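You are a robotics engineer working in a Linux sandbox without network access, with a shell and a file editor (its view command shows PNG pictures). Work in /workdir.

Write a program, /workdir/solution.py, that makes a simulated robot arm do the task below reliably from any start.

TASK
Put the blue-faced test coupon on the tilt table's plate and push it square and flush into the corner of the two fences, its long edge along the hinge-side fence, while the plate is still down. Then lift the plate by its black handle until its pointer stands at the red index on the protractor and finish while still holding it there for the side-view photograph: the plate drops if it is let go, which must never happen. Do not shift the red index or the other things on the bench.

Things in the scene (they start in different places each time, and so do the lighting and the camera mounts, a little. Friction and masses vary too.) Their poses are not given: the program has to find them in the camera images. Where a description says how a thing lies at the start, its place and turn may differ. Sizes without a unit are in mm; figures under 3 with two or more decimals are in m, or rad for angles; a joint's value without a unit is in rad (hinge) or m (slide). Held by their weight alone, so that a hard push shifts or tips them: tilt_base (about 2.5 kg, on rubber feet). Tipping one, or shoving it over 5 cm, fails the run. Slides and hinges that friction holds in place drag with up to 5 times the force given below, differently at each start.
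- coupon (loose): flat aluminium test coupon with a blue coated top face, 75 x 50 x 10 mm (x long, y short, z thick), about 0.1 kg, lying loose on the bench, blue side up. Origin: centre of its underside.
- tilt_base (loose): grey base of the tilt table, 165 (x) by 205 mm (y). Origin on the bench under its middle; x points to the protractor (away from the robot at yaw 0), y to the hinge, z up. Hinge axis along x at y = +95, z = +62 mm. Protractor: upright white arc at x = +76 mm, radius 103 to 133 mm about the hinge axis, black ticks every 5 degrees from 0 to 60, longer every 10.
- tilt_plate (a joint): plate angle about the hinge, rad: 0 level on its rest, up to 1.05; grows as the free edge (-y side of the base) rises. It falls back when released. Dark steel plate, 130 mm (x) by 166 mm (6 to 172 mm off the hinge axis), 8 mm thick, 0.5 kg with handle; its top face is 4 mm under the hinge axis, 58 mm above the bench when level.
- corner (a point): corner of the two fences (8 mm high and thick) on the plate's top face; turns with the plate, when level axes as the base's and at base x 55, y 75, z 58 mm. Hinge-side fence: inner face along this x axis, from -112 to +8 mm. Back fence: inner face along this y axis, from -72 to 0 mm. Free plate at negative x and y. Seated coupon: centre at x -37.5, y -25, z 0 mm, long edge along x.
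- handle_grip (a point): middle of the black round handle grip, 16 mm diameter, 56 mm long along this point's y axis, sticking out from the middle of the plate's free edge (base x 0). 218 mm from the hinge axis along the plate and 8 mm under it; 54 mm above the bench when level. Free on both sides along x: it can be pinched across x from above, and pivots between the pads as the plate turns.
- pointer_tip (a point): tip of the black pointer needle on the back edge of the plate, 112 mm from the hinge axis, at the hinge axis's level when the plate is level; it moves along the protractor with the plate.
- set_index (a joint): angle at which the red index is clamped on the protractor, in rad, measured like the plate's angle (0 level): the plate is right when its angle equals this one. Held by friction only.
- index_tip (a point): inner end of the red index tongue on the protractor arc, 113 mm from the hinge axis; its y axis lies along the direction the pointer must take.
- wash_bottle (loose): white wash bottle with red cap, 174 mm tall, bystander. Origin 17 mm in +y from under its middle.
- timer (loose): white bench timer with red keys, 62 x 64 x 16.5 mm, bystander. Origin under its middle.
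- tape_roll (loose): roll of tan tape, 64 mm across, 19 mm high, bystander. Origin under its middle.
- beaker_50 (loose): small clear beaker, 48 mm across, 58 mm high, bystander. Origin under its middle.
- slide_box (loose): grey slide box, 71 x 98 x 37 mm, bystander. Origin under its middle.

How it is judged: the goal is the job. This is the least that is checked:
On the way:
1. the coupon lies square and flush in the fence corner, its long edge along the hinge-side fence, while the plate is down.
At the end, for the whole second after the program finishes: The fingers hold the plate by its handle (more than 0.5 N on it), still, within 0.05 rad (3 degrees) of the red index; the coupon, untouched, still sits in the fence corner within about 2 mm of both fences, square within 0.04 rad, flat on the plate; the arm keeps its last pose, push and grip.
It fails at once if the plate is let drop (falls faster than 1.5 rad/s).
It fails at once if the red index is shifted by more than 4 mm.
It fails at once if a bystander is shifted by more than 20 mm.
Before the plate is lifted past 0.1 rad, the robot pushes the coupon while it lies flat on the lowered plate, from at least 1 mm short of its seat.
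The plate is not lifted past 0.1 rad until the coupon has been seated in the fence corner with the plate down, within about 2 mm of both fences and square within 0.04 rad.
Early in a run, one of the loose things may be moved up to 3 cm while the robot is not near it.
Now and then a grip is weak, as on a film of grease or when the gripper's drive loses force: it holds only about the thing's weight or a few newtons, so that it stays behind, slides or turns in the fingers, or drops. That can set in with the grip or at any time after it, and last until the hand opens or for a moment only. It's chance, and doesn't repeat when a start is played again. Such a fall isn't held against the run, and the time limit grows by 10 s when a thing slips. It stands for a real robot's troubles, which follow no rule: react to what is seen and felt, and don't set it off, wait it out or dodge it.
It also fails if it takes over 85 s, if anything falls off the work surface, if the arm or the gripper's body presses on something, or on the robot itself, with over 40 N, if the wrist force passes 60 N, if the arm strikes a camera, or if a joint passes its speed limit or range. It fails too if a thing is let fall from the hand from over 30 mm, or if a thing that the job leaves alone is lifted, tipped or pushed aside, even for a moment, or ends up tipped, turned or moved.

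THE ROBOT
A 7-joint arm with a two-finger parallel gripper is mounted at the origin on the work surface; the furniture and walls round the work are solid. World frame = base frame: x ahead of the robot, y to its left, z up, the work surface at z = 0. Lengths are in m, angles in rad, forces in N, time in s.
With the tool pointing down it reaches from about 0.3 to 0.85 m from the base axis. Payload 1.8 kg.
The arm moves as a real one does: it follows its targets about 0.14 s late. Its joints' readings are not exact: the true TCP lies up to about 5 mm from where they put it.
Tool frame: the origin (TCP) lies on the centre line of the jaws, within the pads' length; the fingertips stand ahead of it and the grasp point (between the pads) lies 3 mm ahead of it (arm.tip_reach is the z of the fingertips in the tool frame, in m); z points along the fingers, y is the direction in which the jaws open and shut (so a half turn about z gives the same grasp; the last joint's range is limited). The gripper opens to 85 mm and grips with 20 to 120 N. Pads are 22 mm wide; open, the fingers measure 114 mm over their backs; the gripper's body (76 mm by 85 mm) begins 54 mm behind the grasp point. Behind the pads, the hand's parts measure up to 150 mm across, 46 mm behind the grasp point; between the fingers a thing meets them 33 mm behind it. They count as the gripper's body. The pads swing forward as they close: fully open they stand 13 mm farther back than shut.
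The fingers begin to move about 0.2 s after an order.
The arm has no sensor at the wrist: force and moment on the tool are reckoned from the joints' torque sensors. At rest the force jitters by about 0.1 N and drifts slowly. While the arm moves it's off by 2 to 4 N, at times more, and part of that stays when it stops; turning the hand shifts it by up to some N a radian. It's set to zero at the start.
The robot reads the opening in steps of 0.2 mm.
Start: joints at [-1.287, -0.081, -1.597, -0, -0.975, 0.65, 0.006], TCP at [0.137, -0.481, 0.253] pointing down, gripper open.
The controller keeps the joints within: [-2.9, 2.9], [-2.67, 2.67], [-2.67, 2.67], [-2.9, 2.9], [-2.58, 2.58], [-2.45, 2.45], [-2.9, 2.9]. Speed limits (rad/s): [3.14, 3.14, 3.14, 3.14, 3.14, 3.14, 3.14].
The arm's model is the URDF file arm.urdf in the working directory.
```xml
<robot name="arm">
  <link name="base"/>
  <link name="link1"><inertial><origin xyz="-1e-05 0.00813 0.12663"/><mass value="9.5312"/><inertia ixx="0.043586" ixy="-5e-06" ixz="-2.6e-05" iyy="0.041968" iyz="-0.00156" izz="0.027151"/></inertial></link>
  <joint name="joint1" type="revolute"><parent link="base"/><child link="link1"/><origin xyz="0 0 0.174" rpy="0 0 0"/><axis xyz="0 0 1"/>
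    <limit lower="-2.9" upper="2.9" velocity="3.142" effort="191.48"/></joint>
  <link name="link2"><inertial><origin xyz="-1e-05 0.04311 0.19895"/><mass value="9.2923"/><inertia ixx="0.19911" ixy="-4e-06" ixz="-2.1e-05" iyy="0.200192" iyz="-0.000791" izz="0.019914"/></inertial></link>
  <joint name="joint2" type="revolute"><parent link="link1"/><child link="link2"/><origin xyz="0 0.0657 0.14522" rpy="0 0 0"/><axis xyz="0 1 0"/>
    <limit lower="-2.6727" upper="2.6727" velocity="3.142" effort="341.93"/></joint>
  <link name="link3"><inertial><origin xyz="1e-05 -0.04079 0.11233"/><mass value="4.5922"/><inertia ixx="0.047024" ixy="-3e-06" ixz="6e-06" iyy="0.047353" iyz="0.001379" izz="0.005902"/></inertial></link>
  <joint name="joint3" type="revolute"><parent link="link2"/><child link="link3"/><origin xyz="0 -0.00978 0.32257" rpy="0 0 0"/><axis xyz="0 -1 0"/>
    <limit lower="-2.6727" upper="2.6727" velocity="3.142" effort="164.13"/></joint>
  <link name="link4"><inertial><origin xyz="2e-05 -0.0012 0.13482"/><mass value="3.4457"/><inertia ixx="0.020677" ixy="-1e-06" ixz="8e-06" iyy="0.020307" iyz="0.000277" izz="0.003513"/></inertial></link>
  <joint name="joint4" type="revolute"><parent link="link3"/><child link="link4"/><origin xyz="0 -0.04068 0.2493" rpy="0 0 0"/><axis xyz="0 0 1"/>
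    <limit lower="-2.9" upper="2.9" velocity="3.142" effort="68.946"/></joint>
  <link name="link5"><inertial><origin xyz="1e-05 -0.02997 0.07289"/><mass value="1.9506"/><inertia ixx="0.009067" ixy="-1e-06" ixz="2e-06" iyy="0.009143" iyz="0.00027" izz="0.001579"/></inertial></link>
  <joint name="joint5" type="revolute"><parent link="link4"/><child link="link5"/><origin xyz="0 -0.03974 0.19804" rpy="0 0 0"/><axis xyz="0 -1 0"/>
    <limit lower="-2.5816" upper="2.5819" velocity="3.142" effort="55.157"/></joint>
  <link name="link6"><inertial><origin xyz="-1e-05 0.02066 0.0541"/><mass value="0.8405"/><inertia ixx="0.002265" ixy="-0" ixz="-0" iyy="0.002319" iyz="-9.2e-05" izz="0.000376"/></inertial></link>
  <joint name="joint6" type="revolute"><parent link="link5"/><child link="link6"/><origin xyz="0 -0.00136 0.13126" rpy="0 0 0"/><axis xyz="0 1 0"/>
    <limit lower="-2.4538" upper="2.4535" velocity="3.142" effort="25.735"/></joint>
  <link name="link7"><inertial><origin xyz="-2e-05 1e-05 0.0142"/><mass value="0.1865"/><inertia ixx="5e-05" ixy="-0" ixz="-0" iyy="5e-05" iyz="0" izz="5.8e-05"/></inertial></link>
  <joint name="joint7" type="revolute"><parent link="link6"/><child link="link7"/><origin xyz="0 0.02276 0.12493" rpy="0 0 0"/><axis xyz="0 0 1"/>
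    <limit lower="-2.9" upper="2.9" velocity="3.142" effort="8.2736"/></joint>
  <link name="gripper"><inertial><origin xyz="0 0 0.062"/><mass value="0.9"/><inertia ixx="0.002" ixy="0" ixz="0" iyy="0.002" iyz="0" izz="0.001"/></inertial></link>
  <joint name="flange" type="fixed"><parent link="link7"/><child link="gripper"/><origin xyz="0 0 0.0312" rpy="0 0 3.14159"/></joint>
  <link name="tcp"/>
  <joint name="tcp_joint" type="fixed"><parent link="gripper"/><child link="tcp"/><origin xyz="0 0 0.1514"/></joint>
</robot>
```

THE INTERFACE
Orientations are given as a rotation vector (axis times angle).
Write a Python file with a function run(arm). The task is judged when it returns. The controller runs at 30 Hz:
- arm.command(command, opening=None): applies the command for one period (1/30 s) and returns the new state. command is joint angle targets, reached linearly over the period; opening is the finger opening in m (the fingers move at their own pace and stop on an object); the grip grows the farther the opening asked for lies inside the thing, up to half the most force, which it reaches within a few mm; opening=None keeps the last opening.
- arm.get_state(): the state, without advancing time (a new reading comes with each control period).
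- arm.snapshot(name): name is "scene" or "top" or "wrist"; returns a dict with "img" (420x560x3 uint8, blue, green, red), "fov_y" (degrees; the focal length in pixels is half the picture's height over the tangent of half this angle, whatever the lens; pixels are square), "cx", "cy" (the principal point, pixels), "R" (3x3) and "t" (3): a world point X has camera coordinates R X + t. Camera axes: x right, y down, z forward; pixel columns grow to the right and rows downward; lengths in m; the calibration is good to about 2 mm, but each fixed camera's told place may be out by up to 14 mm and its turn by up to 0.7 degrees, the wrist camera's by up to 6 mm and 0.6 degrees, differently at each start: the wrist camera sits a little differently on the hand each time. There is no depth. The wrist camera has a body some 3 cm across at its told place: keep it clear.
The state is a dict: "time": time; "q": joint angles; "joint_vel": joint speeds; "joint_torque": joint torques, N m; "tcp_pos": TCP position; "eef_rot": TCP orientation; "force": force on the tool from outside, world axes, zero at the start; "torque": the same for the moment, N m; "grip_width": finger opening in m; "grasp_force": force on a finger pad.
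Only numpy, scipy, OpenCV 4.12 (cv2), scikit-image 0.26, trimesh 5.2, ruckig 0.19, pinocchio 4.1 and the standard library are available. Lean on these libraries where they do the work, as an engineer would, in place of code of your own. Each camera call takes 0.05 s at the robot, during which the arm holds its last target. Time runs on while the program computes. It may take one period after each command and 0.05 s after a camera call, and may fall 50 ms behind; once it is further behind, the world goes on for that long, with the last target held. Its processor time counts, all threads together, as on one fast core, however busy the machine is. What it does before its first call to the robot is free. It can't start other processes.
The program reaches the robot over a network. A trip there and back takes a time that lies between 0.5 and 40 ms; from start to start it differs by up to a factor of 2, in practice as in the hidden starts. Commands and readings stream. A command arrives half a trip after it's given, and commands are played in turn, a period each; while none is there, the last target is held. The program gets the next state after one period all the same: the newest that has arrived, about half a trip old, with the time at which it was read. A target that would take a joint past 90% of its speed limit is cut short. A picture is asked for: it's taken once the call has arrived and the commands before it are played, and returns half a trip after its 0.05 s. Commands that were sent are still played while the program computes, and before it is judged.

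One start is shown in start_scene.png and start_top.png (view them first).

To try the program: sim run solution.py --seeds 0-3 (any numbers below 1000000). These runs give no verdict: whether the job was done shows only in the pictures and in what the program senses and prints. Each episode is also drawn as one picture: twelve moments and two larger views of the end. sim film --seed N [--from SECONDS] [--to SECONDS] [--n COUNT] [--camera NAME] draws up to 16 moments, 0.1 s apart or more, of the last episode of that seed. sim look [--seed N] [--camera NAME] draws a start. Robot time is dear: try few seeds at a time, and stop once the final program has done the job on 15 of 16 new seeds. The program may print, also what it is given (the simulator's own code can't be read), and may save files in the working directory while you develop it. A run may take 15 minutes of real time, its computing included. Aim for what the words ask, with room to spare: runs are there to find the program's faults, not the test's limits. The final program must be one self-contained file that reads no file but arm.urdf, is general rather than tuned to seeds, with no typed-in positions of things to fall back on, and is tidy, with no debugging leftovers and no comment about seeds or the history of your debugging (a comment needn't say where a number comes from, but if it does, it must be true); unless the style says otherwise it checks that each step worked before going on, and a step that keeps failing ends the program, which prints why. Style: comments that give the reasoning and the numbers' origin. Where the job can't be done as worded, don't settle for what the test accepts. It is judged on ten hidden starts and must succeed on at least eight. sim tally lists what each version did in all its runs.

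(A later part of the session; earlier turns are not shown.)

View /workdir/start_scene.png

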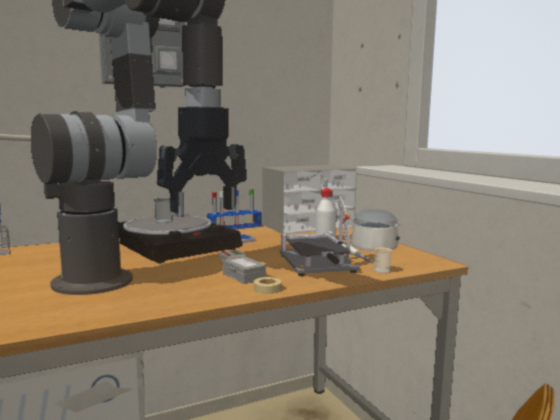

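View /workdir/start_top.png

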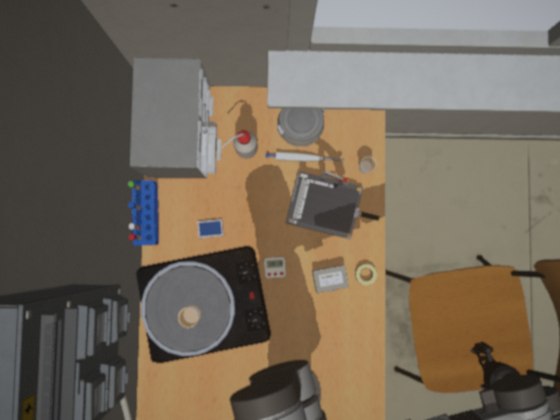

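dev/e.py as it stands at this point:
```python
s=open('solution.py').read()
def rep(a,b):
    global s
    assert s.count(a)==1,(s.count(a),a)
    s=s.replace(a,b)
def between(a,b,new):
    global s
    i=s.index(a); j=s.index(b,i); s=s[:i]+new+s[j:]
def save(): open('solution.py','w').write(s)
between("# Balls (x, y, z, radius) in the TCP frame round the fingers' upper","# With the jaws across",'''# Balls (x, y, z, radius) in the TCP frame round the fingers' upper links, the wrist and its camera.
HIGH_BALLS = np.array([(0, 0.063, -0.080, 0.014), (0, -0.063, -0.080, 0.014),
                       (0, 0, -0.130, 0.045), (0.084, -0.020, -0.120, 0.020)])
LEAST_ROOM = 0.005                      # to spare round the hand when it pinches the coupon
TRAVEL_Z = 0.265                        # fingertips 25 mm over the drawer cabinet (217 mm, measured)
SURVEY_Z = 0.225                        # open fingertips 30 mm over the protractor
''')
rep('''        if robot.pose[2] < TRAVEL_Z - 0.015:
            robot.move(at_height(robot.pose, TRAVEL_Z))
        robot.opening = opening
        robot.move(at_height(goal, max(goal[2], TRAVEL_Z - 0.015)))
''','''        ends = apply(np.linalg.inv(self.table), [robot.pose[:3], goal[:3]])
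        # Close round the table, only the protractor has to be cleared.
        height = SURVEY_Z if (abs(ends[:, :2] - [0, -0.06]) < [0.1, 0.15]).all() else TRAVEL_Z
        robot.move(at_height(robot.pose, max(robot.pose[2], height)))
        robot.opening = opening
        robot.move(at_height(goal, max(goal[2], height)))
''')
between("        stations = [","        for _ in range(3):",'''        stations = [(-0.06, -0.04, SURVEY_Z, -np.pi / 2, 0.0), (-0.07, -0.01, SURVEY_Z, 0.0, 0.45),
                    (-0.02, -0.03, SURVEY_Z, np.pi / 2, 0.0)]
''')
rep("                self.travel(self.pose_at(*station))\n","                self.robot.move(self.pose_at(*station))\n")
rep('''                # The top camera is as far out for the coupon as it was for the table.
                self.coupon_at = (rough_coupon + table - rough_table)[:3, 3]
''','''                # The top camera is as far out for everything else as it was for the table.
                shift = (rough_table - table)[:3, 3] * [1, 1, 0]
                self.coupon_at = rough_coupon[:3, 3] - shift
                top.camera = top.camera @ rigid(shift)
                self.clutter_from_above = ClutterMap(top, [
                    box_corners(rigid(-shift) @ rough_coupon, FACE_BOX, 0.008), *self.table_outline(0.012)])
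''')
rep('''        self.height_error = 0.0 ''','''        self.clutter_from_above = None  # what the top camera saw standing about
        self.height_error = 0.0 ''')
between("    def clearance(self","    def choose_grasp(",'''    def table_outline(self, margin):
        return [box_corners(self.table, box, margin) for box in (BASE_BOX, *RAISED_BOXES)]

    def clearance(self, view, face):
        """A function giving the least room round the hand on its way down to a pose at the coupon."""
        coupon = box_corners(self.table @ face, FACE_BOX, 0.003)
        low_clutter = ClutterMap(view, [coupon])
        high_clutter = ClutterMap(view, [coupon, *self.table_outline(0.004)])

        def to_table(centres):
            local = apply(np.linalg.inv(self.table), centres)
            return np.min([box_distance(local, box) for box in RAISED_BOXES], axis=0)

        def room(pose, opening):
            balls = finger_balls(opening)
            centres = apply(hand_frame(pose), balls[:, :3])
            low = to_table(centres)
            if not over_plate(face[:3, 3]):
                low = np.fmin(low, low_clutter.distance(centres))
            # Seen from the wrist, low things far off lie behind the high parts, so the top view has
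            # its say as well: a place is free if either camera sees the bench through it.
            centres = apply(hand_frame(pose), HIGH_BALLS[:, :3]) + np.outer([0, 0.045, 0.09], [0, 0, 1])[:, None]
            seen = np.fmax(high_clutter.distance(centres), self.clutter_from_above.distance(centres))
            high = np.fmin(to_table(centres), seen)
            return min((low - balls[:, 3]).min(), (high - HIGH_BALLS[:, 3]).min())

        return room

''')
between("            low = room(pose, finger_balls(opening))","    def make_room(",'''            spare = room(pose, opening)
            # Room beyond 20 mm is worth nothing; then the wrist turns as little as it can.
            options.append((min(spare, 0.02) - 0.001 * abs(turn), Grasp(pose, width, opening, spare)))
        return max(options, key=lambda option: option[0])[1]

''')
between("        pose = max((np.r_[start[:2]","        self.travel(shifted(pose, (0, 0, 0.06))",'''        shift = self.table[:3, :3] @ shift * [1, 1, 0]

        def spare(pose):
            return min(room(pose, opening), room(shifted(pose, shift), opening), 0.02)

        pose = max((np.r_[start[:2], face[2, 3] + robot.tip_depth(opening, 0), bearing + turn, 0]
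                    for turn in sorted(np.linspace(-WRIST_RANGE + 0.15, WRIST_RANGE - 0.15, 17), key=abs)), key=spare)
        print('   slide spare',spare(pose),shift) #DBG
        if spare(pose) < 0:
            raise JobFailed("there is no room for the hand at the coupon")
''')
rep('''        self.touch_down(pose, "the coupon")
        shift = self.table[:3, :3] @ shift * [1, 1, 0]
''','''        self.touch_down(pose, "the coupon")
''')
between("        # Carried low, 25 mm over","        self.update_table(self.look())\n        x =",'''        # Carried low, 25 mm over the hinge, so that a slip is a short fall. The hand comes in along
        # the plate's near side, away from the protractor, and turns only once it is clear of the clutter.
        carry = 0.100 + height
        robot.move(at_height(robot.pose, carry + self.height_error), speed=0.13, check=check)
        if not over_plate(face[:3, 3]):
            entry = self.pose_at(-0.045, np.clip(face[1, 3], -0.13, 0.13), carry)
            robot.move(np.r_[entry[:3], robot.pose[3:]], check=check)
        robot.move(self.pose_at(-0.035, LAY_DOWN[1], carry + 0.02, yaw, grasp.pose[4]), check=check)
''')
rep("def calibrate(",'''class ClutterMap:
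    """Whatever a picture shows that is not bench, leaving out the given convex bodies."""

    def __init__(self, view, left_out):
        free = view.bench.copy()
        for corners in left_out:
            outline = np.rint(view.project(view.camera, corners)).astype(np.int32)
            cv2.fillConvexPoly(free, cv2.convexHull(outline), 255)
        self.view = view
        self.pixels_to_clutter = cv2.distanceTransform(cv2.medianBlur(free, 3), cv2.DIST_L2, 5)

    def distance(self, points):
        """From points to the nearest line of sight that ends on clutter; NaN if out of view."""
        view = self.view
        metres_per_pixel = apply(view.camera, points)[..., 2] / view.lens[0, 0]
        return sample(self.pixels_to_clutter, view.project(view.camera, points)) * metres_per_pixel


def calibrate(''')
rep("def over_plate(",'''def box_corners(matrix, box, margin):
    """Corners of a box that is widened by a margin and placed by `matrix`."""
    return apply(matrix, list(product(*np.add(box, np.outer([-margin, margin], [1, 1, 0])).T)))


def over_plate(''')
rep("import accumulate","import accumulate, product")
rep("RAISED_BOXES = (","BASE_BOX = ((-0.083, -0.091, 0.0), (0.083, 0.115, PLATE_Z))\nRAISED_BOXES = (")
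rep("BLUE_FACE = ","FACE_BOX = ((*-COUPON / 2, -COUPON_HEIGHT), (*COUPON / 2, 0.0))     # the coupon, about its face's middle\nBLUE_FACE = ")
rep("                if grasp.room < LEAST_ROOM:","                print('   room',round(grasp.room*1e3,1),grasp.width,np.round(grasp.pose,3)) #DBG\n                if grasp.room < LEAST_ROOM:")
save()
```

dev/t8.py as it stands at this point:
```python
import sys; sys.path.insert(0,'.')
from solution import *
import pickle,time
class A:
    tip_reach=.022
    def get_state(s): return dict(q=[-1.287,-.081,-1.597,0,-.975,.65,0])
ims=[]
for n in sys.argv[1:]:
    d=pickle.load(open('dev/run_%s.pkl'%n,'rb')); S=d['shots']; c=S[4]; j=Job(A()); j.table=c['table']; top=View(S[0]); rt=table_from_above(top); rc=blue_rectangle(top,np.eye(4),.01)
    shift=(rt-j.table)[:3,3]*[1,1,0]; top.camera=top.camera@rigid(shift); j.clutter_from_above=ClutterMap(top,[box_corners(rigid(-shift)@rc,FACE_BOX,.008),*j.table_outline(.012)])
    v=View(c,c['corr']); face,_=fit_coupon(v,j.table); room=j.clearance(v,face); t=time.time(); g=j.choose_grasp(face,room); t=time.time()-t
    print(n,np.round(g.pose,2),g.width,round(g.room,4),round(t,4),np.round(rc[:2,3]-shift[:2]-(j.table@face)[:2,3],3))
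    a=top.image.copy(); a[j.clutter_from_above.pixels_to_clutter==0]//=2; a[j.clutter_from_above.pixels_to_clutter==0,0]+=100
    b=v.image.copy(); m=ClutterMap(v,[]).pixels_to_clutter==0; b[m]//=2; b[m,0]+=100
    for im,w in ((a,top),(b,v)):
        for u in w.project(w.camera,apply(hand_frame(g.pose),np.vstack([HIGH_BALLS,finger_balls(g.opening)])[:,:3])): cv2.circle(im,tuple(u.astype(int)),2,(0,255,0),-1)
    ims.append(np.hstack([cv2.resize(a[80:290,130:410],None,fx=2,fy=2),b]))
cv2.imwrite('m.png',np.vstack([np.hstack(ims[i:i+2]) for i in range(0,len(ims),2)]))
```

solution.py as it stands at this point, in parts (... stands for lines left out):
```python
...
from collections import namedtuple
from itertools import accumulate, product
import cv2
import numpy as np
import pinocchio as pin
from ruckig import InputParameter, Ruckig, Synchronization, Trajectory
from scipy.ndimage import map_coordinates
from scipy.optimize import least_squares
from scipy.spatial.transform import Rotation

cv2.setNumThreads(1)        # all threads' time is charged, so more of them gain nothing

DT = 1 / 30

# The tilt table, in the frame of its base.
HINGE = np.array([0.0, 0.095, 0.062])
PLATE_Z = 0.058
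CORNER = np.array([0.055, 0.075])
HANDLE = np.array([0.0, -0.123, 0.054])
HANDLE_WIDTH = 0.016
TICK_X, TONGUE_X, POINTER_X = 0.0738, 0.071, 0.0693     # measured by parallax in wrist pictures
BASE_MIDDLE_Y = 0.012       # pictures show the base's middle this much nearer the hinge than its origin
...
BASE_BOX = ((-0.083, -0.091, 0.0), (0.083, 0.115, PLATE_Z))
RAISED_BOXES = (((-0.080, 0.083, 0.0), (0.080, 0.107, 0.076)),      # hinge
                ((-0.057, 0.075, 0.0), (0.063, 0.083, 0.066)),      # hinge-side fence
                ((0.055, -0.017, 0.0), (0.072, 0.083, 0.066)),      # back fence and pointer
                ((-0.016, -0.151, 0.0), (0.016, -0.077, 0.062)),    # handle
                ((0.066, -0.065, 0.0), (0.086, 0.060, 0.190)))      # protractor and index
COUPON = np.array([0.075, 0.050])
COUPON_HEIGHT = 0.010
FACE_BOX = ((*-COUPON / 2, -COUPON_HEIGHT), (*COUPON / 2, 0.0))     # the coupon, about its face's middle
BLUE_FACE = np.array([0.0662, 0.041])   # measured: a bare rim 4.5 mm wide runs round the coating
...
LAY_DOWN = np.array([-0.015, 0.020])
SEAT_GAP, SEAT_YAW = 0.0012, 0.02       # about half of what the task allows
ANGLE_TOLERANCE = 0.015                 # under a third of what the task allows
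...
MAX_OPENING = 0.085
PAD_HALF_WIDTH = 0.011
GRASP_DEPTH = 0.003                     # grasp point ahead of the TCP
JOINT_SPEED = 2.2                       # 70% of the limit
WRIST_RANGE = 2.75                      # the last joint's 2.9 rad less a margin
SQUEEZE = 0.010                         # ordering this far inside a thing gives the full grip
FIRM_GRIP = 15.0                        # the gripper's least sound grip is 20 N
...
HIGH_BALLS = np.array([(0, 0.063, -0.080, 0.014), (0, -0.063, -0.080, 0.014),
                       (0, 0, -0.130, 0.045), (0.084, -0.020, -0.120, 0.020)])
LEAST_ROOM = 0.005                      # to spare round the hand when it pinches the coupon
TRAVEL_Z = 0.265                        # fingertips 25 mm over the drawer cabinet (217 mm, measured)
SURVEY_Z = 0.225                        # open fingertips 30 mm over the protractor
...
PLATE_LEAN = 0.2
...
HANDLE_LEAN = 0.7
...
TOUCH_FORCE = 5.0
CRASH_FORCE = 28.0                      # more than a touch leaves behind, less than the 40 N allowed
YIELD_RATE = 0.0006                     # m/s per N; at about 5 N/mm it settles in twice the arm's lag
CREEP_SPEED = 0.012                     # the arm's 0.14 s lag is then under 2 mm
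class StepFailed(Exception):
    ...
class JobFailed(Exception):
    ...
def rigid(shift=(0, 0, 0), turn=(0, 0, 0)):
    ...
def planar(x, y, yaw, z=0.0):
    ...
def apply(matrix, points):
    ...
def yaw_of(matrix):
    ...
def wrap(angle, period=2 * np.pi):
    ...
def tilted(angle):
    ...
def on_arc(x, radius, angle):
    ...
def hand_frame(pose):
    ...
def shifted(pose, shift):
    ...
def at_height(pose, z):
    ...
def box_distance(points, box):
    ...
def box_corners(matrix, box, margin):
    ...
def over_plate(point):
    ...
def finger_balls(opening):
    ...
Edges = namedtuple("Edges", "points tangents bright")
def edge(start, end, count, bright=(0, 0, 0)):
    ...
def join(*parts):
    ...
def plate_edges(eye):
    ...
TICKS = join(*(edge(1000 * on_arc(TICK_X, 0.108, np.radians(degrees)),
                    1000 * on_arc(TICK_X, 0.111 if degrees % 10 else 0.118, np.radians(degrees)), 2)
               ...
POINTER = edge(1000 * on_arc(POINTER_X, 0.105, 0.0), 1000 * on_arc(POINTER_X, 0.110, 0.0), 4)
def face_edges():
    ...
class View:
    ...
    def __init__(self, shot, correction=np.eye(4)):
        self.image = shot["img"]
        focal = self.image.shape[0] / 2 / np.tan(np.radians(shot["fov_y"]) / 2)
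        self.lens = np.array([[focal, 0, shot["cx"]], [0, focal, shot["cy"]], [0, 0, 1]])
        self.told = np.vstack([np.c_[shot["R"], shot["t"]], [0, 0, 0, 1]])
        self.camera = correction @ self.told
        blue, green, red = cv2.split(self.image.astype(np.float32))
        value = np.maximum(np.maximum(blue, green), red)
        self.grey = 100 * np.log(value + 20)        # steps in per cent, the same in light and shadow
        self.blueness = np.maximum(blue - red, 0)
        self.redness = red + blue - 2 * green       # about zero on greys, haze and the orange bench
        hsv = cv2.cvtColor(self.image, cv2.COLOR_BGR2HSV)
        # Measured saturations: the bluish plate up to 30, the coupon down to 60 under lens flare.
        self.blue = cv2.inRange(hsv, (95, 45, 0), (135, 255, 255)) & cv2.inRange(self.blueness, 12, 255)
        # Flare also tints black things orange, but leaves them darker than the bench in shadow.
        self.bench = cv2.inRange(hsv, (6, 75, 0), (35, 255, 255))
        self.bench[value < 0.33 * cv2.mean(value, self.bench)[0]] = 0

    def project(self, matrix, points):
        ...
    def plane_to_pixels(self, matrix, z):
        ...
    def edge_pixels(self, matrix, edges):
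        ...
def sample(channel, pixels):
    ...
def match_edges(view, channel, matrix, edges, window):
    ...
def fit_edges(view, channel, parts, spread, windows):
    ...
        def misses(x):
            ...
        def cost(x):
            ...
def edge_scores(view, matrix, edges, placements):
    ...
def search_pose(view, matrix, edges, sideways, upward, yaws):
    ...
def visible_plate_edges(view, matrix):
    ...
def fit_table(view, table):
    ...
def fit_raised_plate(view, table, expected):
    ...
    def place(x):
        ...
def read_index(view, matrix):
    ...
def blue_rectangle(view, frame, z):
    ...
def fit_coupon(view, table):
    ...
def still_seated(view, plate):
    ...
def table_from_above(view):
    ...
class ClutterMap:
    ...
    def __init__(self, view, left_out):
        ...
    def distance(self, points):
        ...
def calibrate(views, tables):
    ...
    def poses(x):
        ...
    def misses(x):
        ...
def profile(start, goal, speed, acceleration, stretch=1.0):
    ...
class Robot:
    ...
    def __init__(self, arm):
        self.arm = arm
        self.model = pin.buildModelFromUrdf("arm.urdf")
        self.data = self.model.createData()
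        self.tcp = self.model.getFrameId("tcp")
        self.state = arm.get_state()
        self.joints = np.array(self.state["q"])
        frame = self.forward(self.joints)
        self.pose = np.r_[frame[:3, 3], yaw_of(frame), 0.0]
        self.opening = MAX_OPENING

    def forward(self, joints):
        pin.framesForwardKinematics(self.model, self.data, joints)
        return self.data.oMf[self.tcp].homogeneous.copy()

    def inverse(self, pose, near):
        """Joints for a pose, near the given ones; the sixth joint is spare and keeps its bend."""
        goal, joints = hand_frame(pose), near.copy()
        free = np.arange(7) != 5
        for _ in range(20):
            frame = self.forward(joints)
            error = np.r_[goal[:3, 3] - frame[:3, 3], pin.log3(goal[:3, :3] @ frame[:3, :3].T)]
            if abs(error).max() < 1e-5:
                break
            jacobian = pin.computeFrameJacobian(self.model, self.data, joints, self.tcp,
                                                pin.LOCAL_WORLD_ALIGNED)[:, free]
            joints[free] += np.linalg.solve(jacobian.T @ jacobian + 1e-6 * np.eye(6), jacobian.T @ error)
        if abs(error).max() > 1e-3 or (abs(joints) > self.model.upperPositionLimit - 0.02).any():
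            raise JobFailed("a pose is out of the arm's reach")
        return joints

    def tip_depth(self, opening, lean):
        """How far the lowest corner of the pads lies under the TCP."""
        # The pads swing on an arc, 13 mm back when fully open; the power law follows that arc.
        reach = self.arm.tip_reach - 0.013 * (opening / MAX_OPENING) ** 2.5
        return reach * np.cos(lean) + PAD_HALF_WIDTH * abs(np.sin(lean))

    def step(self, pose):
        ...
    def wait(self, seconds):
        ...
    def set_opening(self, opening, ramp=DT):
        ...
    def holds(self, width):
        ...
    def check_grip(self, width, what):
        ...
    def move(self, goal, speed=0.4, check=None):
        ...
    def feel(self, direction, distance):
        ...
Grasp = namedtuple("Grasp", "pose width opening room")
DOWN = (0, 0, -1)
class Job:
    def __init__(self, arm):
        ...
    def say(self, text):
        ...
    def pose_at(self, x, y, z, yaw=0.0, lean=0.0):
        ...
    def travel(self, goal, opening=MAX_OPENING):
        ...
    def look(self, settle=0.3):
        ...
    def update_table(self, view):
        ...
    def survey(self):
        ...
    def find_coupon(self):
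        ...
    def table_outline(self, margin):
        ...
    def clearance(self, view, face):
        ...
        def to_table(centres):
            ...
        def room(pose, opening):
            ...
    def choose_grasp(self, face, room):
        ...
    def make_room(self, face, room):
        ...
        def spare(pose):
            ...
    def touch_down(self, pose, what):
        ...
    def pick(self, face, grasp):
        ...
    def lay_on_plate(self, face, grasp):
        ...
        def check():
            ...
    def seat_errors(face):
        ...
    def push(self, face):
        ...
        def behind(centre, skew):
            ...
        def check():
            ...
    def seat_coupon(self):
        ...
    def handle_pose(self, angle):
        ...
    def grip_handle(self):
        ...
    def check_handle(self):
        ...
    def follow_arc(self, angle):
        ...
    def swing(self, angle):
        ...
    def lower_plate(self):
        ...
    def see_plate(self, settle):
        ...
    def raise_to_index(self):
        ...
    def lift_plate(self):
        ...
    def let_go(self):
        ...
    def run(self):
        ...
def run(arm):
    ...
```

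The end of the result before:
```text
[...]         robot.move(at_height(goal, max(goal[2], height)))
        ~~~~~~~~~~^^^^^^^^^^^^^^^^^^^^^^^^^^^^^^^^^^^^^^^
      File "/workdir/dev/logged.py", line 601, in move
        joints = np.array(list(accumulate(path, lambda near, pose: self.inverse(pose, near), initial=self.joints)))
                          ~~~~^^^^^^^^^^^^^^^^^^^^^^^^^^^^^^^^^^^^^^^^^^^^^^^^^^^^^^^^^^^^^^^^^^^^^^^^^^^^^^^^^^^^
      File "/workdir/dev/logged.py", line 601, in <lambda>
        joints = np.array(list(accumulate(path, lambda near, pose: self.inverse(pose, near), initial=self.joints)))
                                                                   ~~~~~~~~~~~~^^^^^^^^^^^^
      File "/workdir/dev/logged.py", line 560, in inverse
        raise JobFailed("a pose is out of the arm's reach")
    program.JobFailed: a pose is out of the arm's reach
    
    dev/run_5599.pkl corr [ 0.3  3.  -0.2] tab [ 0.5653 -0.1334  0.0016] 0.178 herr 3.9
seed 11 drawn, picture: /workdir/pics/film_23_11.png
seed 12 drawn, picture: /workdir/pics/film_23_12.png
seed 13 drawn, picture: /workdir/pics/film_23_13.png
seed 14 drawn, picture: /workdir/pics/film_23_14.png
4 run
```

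```bash
cd /workdir; python dev/t8.py 4007 7370 7227 7235
```

View /workdir/m.png

```text
4007 [ 0.59  0.26  0.02 -1.15  0.2 ] 0.05 -0.0172 0.0014 [-0.02  -0.011]
7370 [0.51 0.33 0.01 0.09 0.  ] 0.075 -0.014 0.0016 [ 0.003 -0.027]
7227 [ 0.51  0.32  0.01 -0.54  0.  ] 0.075 -0.0139 0.0016 [ 0.013 -0.013]
7235 [ 0.52  0.29  0.01 -1.7   0.  ] 0.075 0.0209 0.0015 [0.003 0.026]
```

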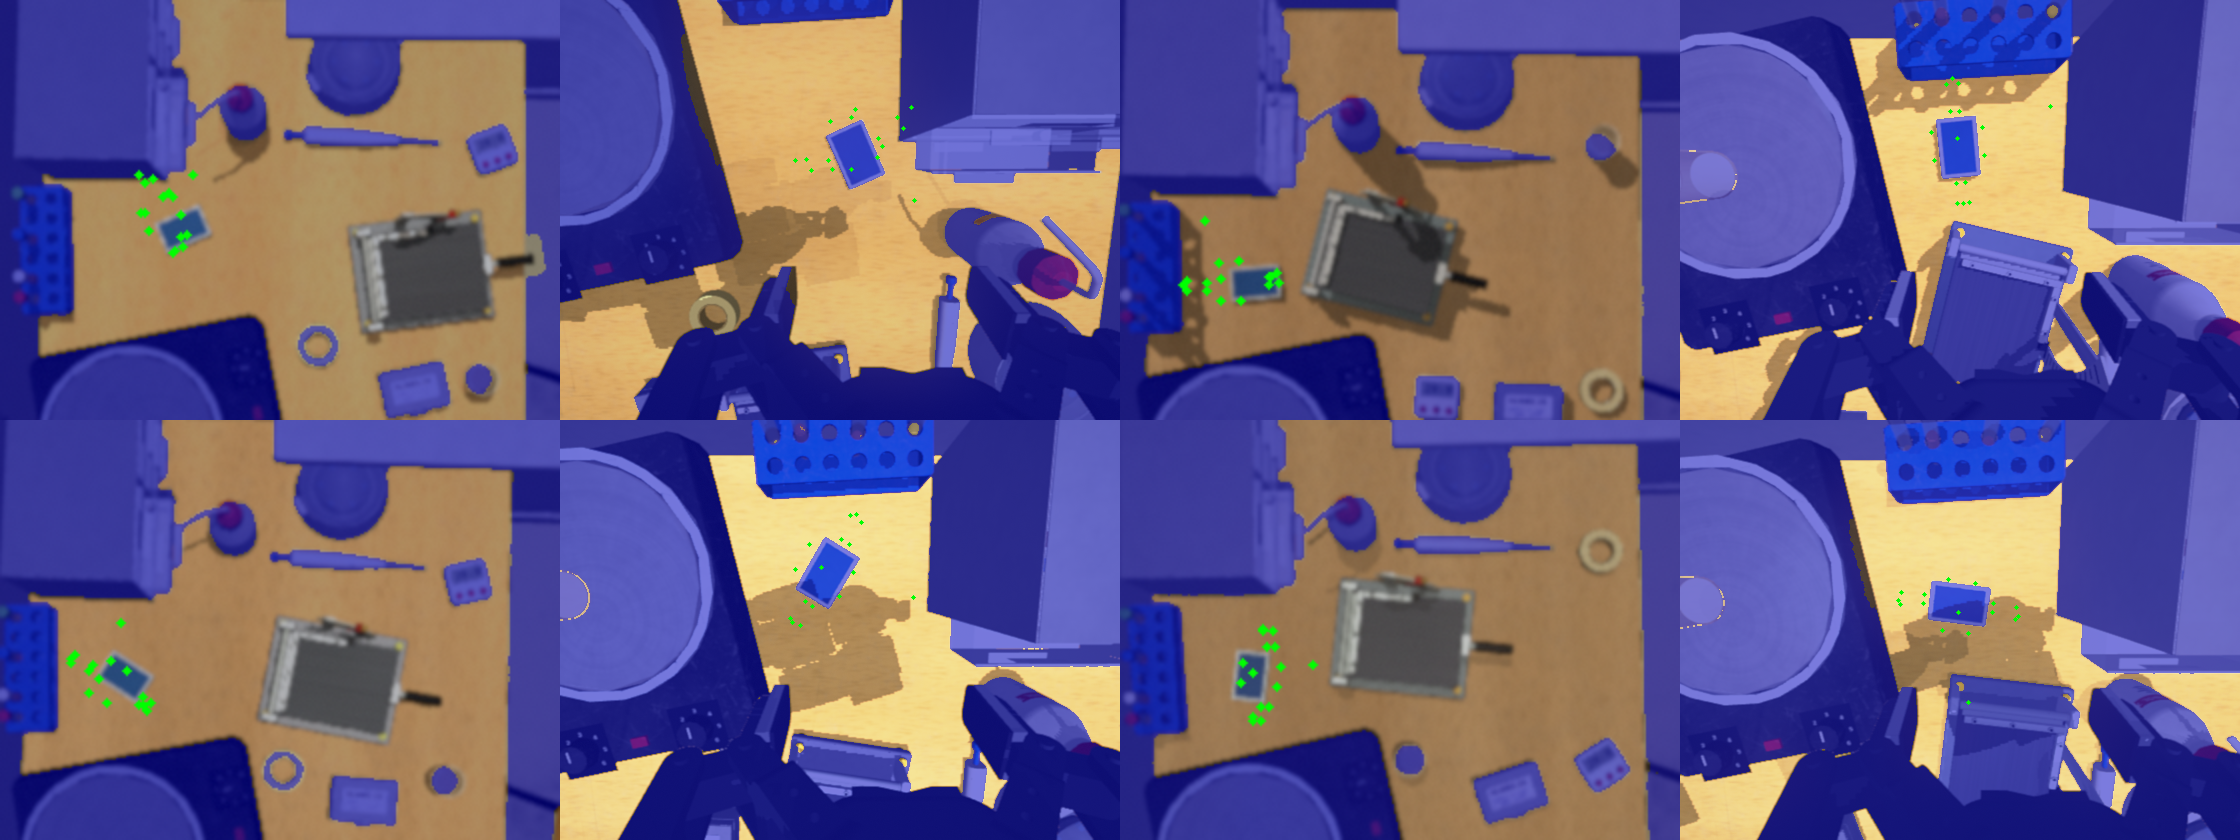

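```bash
cd /workdir; cat dev/ed.py - > dev/e.py <<'E'
rep('''        self.bench[value < 0.33 * cv2.mean(value, self.bench)[0]] = 0
''','''        light = cv2.mean(value, self.bench)[0]
        self.bench[value < 0.33 * light] = 0
        # The black hot plate and the blue rack are under 80 mm high; what is taller is pale.
        self.low = self.bench | self.blue | cv2.inRange(value, 0, 0.4 * light)
''')
rep('''    """Whatever a picture shows that is not bench, leaving out the given convex bodies."""

    def __init__(self, view, left_out):
        free = view.bench.copy()
''','''    """Whatever a picture shows outside the mask `free`, leaving out the given convex bodies."""

    def __init__(self, view, free, left_out):
        free = free.copy()
''')
rep("ClutterMap(top, [\n","ClutterMap(top, top.low, [\n")
rep("ClutterMap(view, [coupon])","ClutterMap(view, view.bench, [coupon])")
rep("ClutterMap(view, [coupon, *self","ClutterMap(view, view.low, [coupon, *self")
rep("cv2.medianBlur(free, 3)","cv2.medianBlur(free, 5)")
rep('''            # Seen from the wrist, low things far off lie behind the high parts, so the top view has
            # its say as well: a place is free if either camera sees the bench through it.
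''','''            # Seen from the wrist, things far off lie behind the high parts, so the top view has its
            # say as well: a place is free if either camera sees something low through it.
''')
rep("np.outer([0, 0.045, 0.09], [0, 0, 1])","np.outer([0, 0.04, 0.08, 0.12], [0, 0, 1])")
rep("# what the top camera saw standing about","# the tall things that the top camera saw")
between("        pose = max((np.r_[start[:2]","        print('   slide",'''        # The fingertips go on its middle if they can, otherwise toward either end.
        z = face[2, 3] + robot.tip_depth(opening, 0)
        pose = max((np.r_[apply(self.table @ face, (along, 0, 0))[:2], z, bearing + turn, 0]
                    for along in (0, -0.02, 0.02) for turn in sorted(np.linspace(-2.6, 2.6, 17), key=abs)), key=spare)
''')
rep("room(shifted(pose, shift), opening), 0.02)","room(shifted(pose, shift), opening), 0.012)")
rep("        if spare(pose) < 0:","        if spare(pose) < -0.005:        # the balls are about this much larger than the hand")
between("    def inverse(self","        if abs(error).max() > 1e-3",'''    def inverse(self, pose, near):
        """Joints for a pose, near the given ones.

        The spare freedom holds the sixth joint at its starting bend, and straightens the wrist
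        for more reach once the elbow is within 1.3 rad of straight.
        """
        goal, joints = hand_frame(pose), near.copy()
        for _ in range(20):
            frame = self.forward(joints)
            stretch = max(joints[2] + 1.3, 0.0)
            error = np.r_[goal[:3, 3] - frame[:3, 3], pin.log3(goal[:3, :3] @ frame[:3, :3].T),
                          self.wrist_bend + KK * stretch ** 2 - joints[5]]
            if abs(error).max() < 1e-5:
                break
            jacobian = np.vstack([pin.computeFrameJacobian(self.model, self.data, joints, self.tcp, pin.LOCAL_WORLD_ALIGNED),
                                  [0, 0, -2 * KK * stretch, 0, 0, 1, 0]])
            joints += np.linalg.solve(jacobian.T @ jacobian + 1e-6 * np.eye(7), jacobian.T @ error)
''')
rep("        frame = self.forward(self.joints)\n","        self.wrist_bend = self.joints[5]\n        frame = self.forward(self.joints)\n")
rep("DT = 1 / 30\n","DT = 1 / 30\nKK = 2.0\n")
save()
E
python dev/e.py; sed -i 's/ClutterMap(top,\[/ClutterMap(top,top.low,[/; s/ClutterMap(v,\[\])/ClutterMap(v,v.low,[])/' dev/t8.py
python - <<'E'
s=open('/workdir/dev/t8.py').read()
s=s.replace("    a=top.image.copy()","""    if g.room<LEAST_ROOM:
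        j.travel=lambda *a:1/0
        try: j.make_room(face,room)
        except Exception as e: print('  ',repr(e))
    a=top.image.copy()""")
open('/workdir/dev/t8.py','w').write(s)
E
python dev/t8.py 4007 7370 7227 7235 6826 4918 5943 4086
cat > dev/t9.py <<'E'
import sys; sys.path.insert(0,'.')
import solution as S
from solution import *
class A:
    tip_reach=.022
    def get_state(s): return dict(q=[-1.287,-.081,-1.597,0,-.975,.65,0],force=np.zeros(3))
    def command(s,q,o): s.Q.append(q); return s.get_state()
for kk,lean in ((0,.7),(2,.7),(-2,.7),(4,.7),(2,.6),(0,.6)):
  S.KK=kk; S.HANDLE_LEAN=lean; o=[]
  for x,y,a in ((.565,-.133,.178),(.62,-.15,.3),(.62,-.15,-.3),(.62,.1,.3),(.46,-.15,-.3),(.46,.1,-.3),(.66,-.15,.35)):
    ar=A(); ar.Q=[]; j=Job(ar); j.table=planar(x,y,a)
    try:
        j.robot.move(j.pose_at(-.045,0,.225,0,.2)); back=-hand_frame(j.handle_pose(0))[:3,2]; j.travel(shifted(j.handle_pose(0),.07*back)); j.robot.move(j.handle_pose(0))
        for t in np.linspace(0,.95,40): j.robot.step(j.handle_pose(t))
        Q=np.array(ar.Q); o.append((round(Q[:,2].max(),2),round(Q[:,5].min(),2),round(Q[:,5].max(),2)))
    except JobFailed: o.append(None)
  print(kk,lean,[tuple(map(float,t)) if t else t for t in o])
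E
python dev/t9.py
```

View /workdir/m.png

```text
4007 [0.59 0.25 0.01 0.42 0.  ] 0.075 -0.02 0.0019 [-0.02  -0.011]
   slide spare -0.0018269373879818834 [-0.04951391 -0.00695505 -0.        ]
   ZeroDivisionError('division by zero')
7370 [ 0.51  0.33  0.02 -1.48  0.2 ] 0.05 0.0135 0.0016 [ 0.003 -0.027]
7227 [0.51 0.32 0.02 1.03 0.2 ] 0.05 0.0263 0.0022 [ 0.013 -0.013]
7235 [0.52 0.29 0.01 1.44 0.  ] 0.075 0.0209 0.0031 [0.003 0.026]
6826 [0.5  0.18 0.02 0.29 0.2 ] 0.05 -0.008 0.0017 [0.011 0.007]
   slide spare 0.00461462238662729 [0.03036717 0.03972196 0.        ]
   ZeroDivisionError('division by zero')
4918 [ 0.55  0.27  0.02 -0.32  0.2 ] 0.05 -0.0012 0.0021 [-0.017 -0.011]
   slide spare 0.012 [-0.0260528   0.02337202  0.        ]
   ZeroDivisionError('division by zero')
5943 [0.51 0.15 0.02 0.55 0.2 ] 0.05 0.0098 0.0013 [-0.022  0.005]
4086 [ 0.53  0.16  0.01 -1.05  0.  ] 0.075 0.0123 0.0014 [ 0.025 -0.014]
0 0.7 [None, None, (-0.73, 0.65, 0.65), None, (-1.19, 0.65, 0.65), (-1.6, 0.65, 0.65), None]
2 0.7 [(-0.67, 0.65, 1.45), None, (-0.94, 0.65, 0.91), (-0.77, 0.65, 1.21), (-1.2, 0.65, 0.67), (-1.6, 0.65, 0.65), None]
-2 0.7 [None, None, None, None, (-1.17, 0.62, 0.65), (-1.6, 0.65, 0.65), None]
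4 0.7 [(-0.8, 0.65, 1.65), None, (-1.0, 0.65, 1.0), (-0.88, 0.65, 1.36), (-1.21, 0.65, 0.68), (-1.6, 0.65, 0.65), None]
2 0.6 [(-0.73, 0.65, 1.31), (-0.48, 0.65, 2.01), (-0.98, 0.65, 0.86), (-0.82, 0.65, 1.11), (-1.27, 0.65, 0.65), (-1.57, 0.65, 0.65), None]
0 0.6 [None, None, (-0.82, 0.65, 0.65), (-0.26, 0.65, 0.65), (-1.27, 0.65, 0.65), (-1.57, 0.65, 0.65), None]
```

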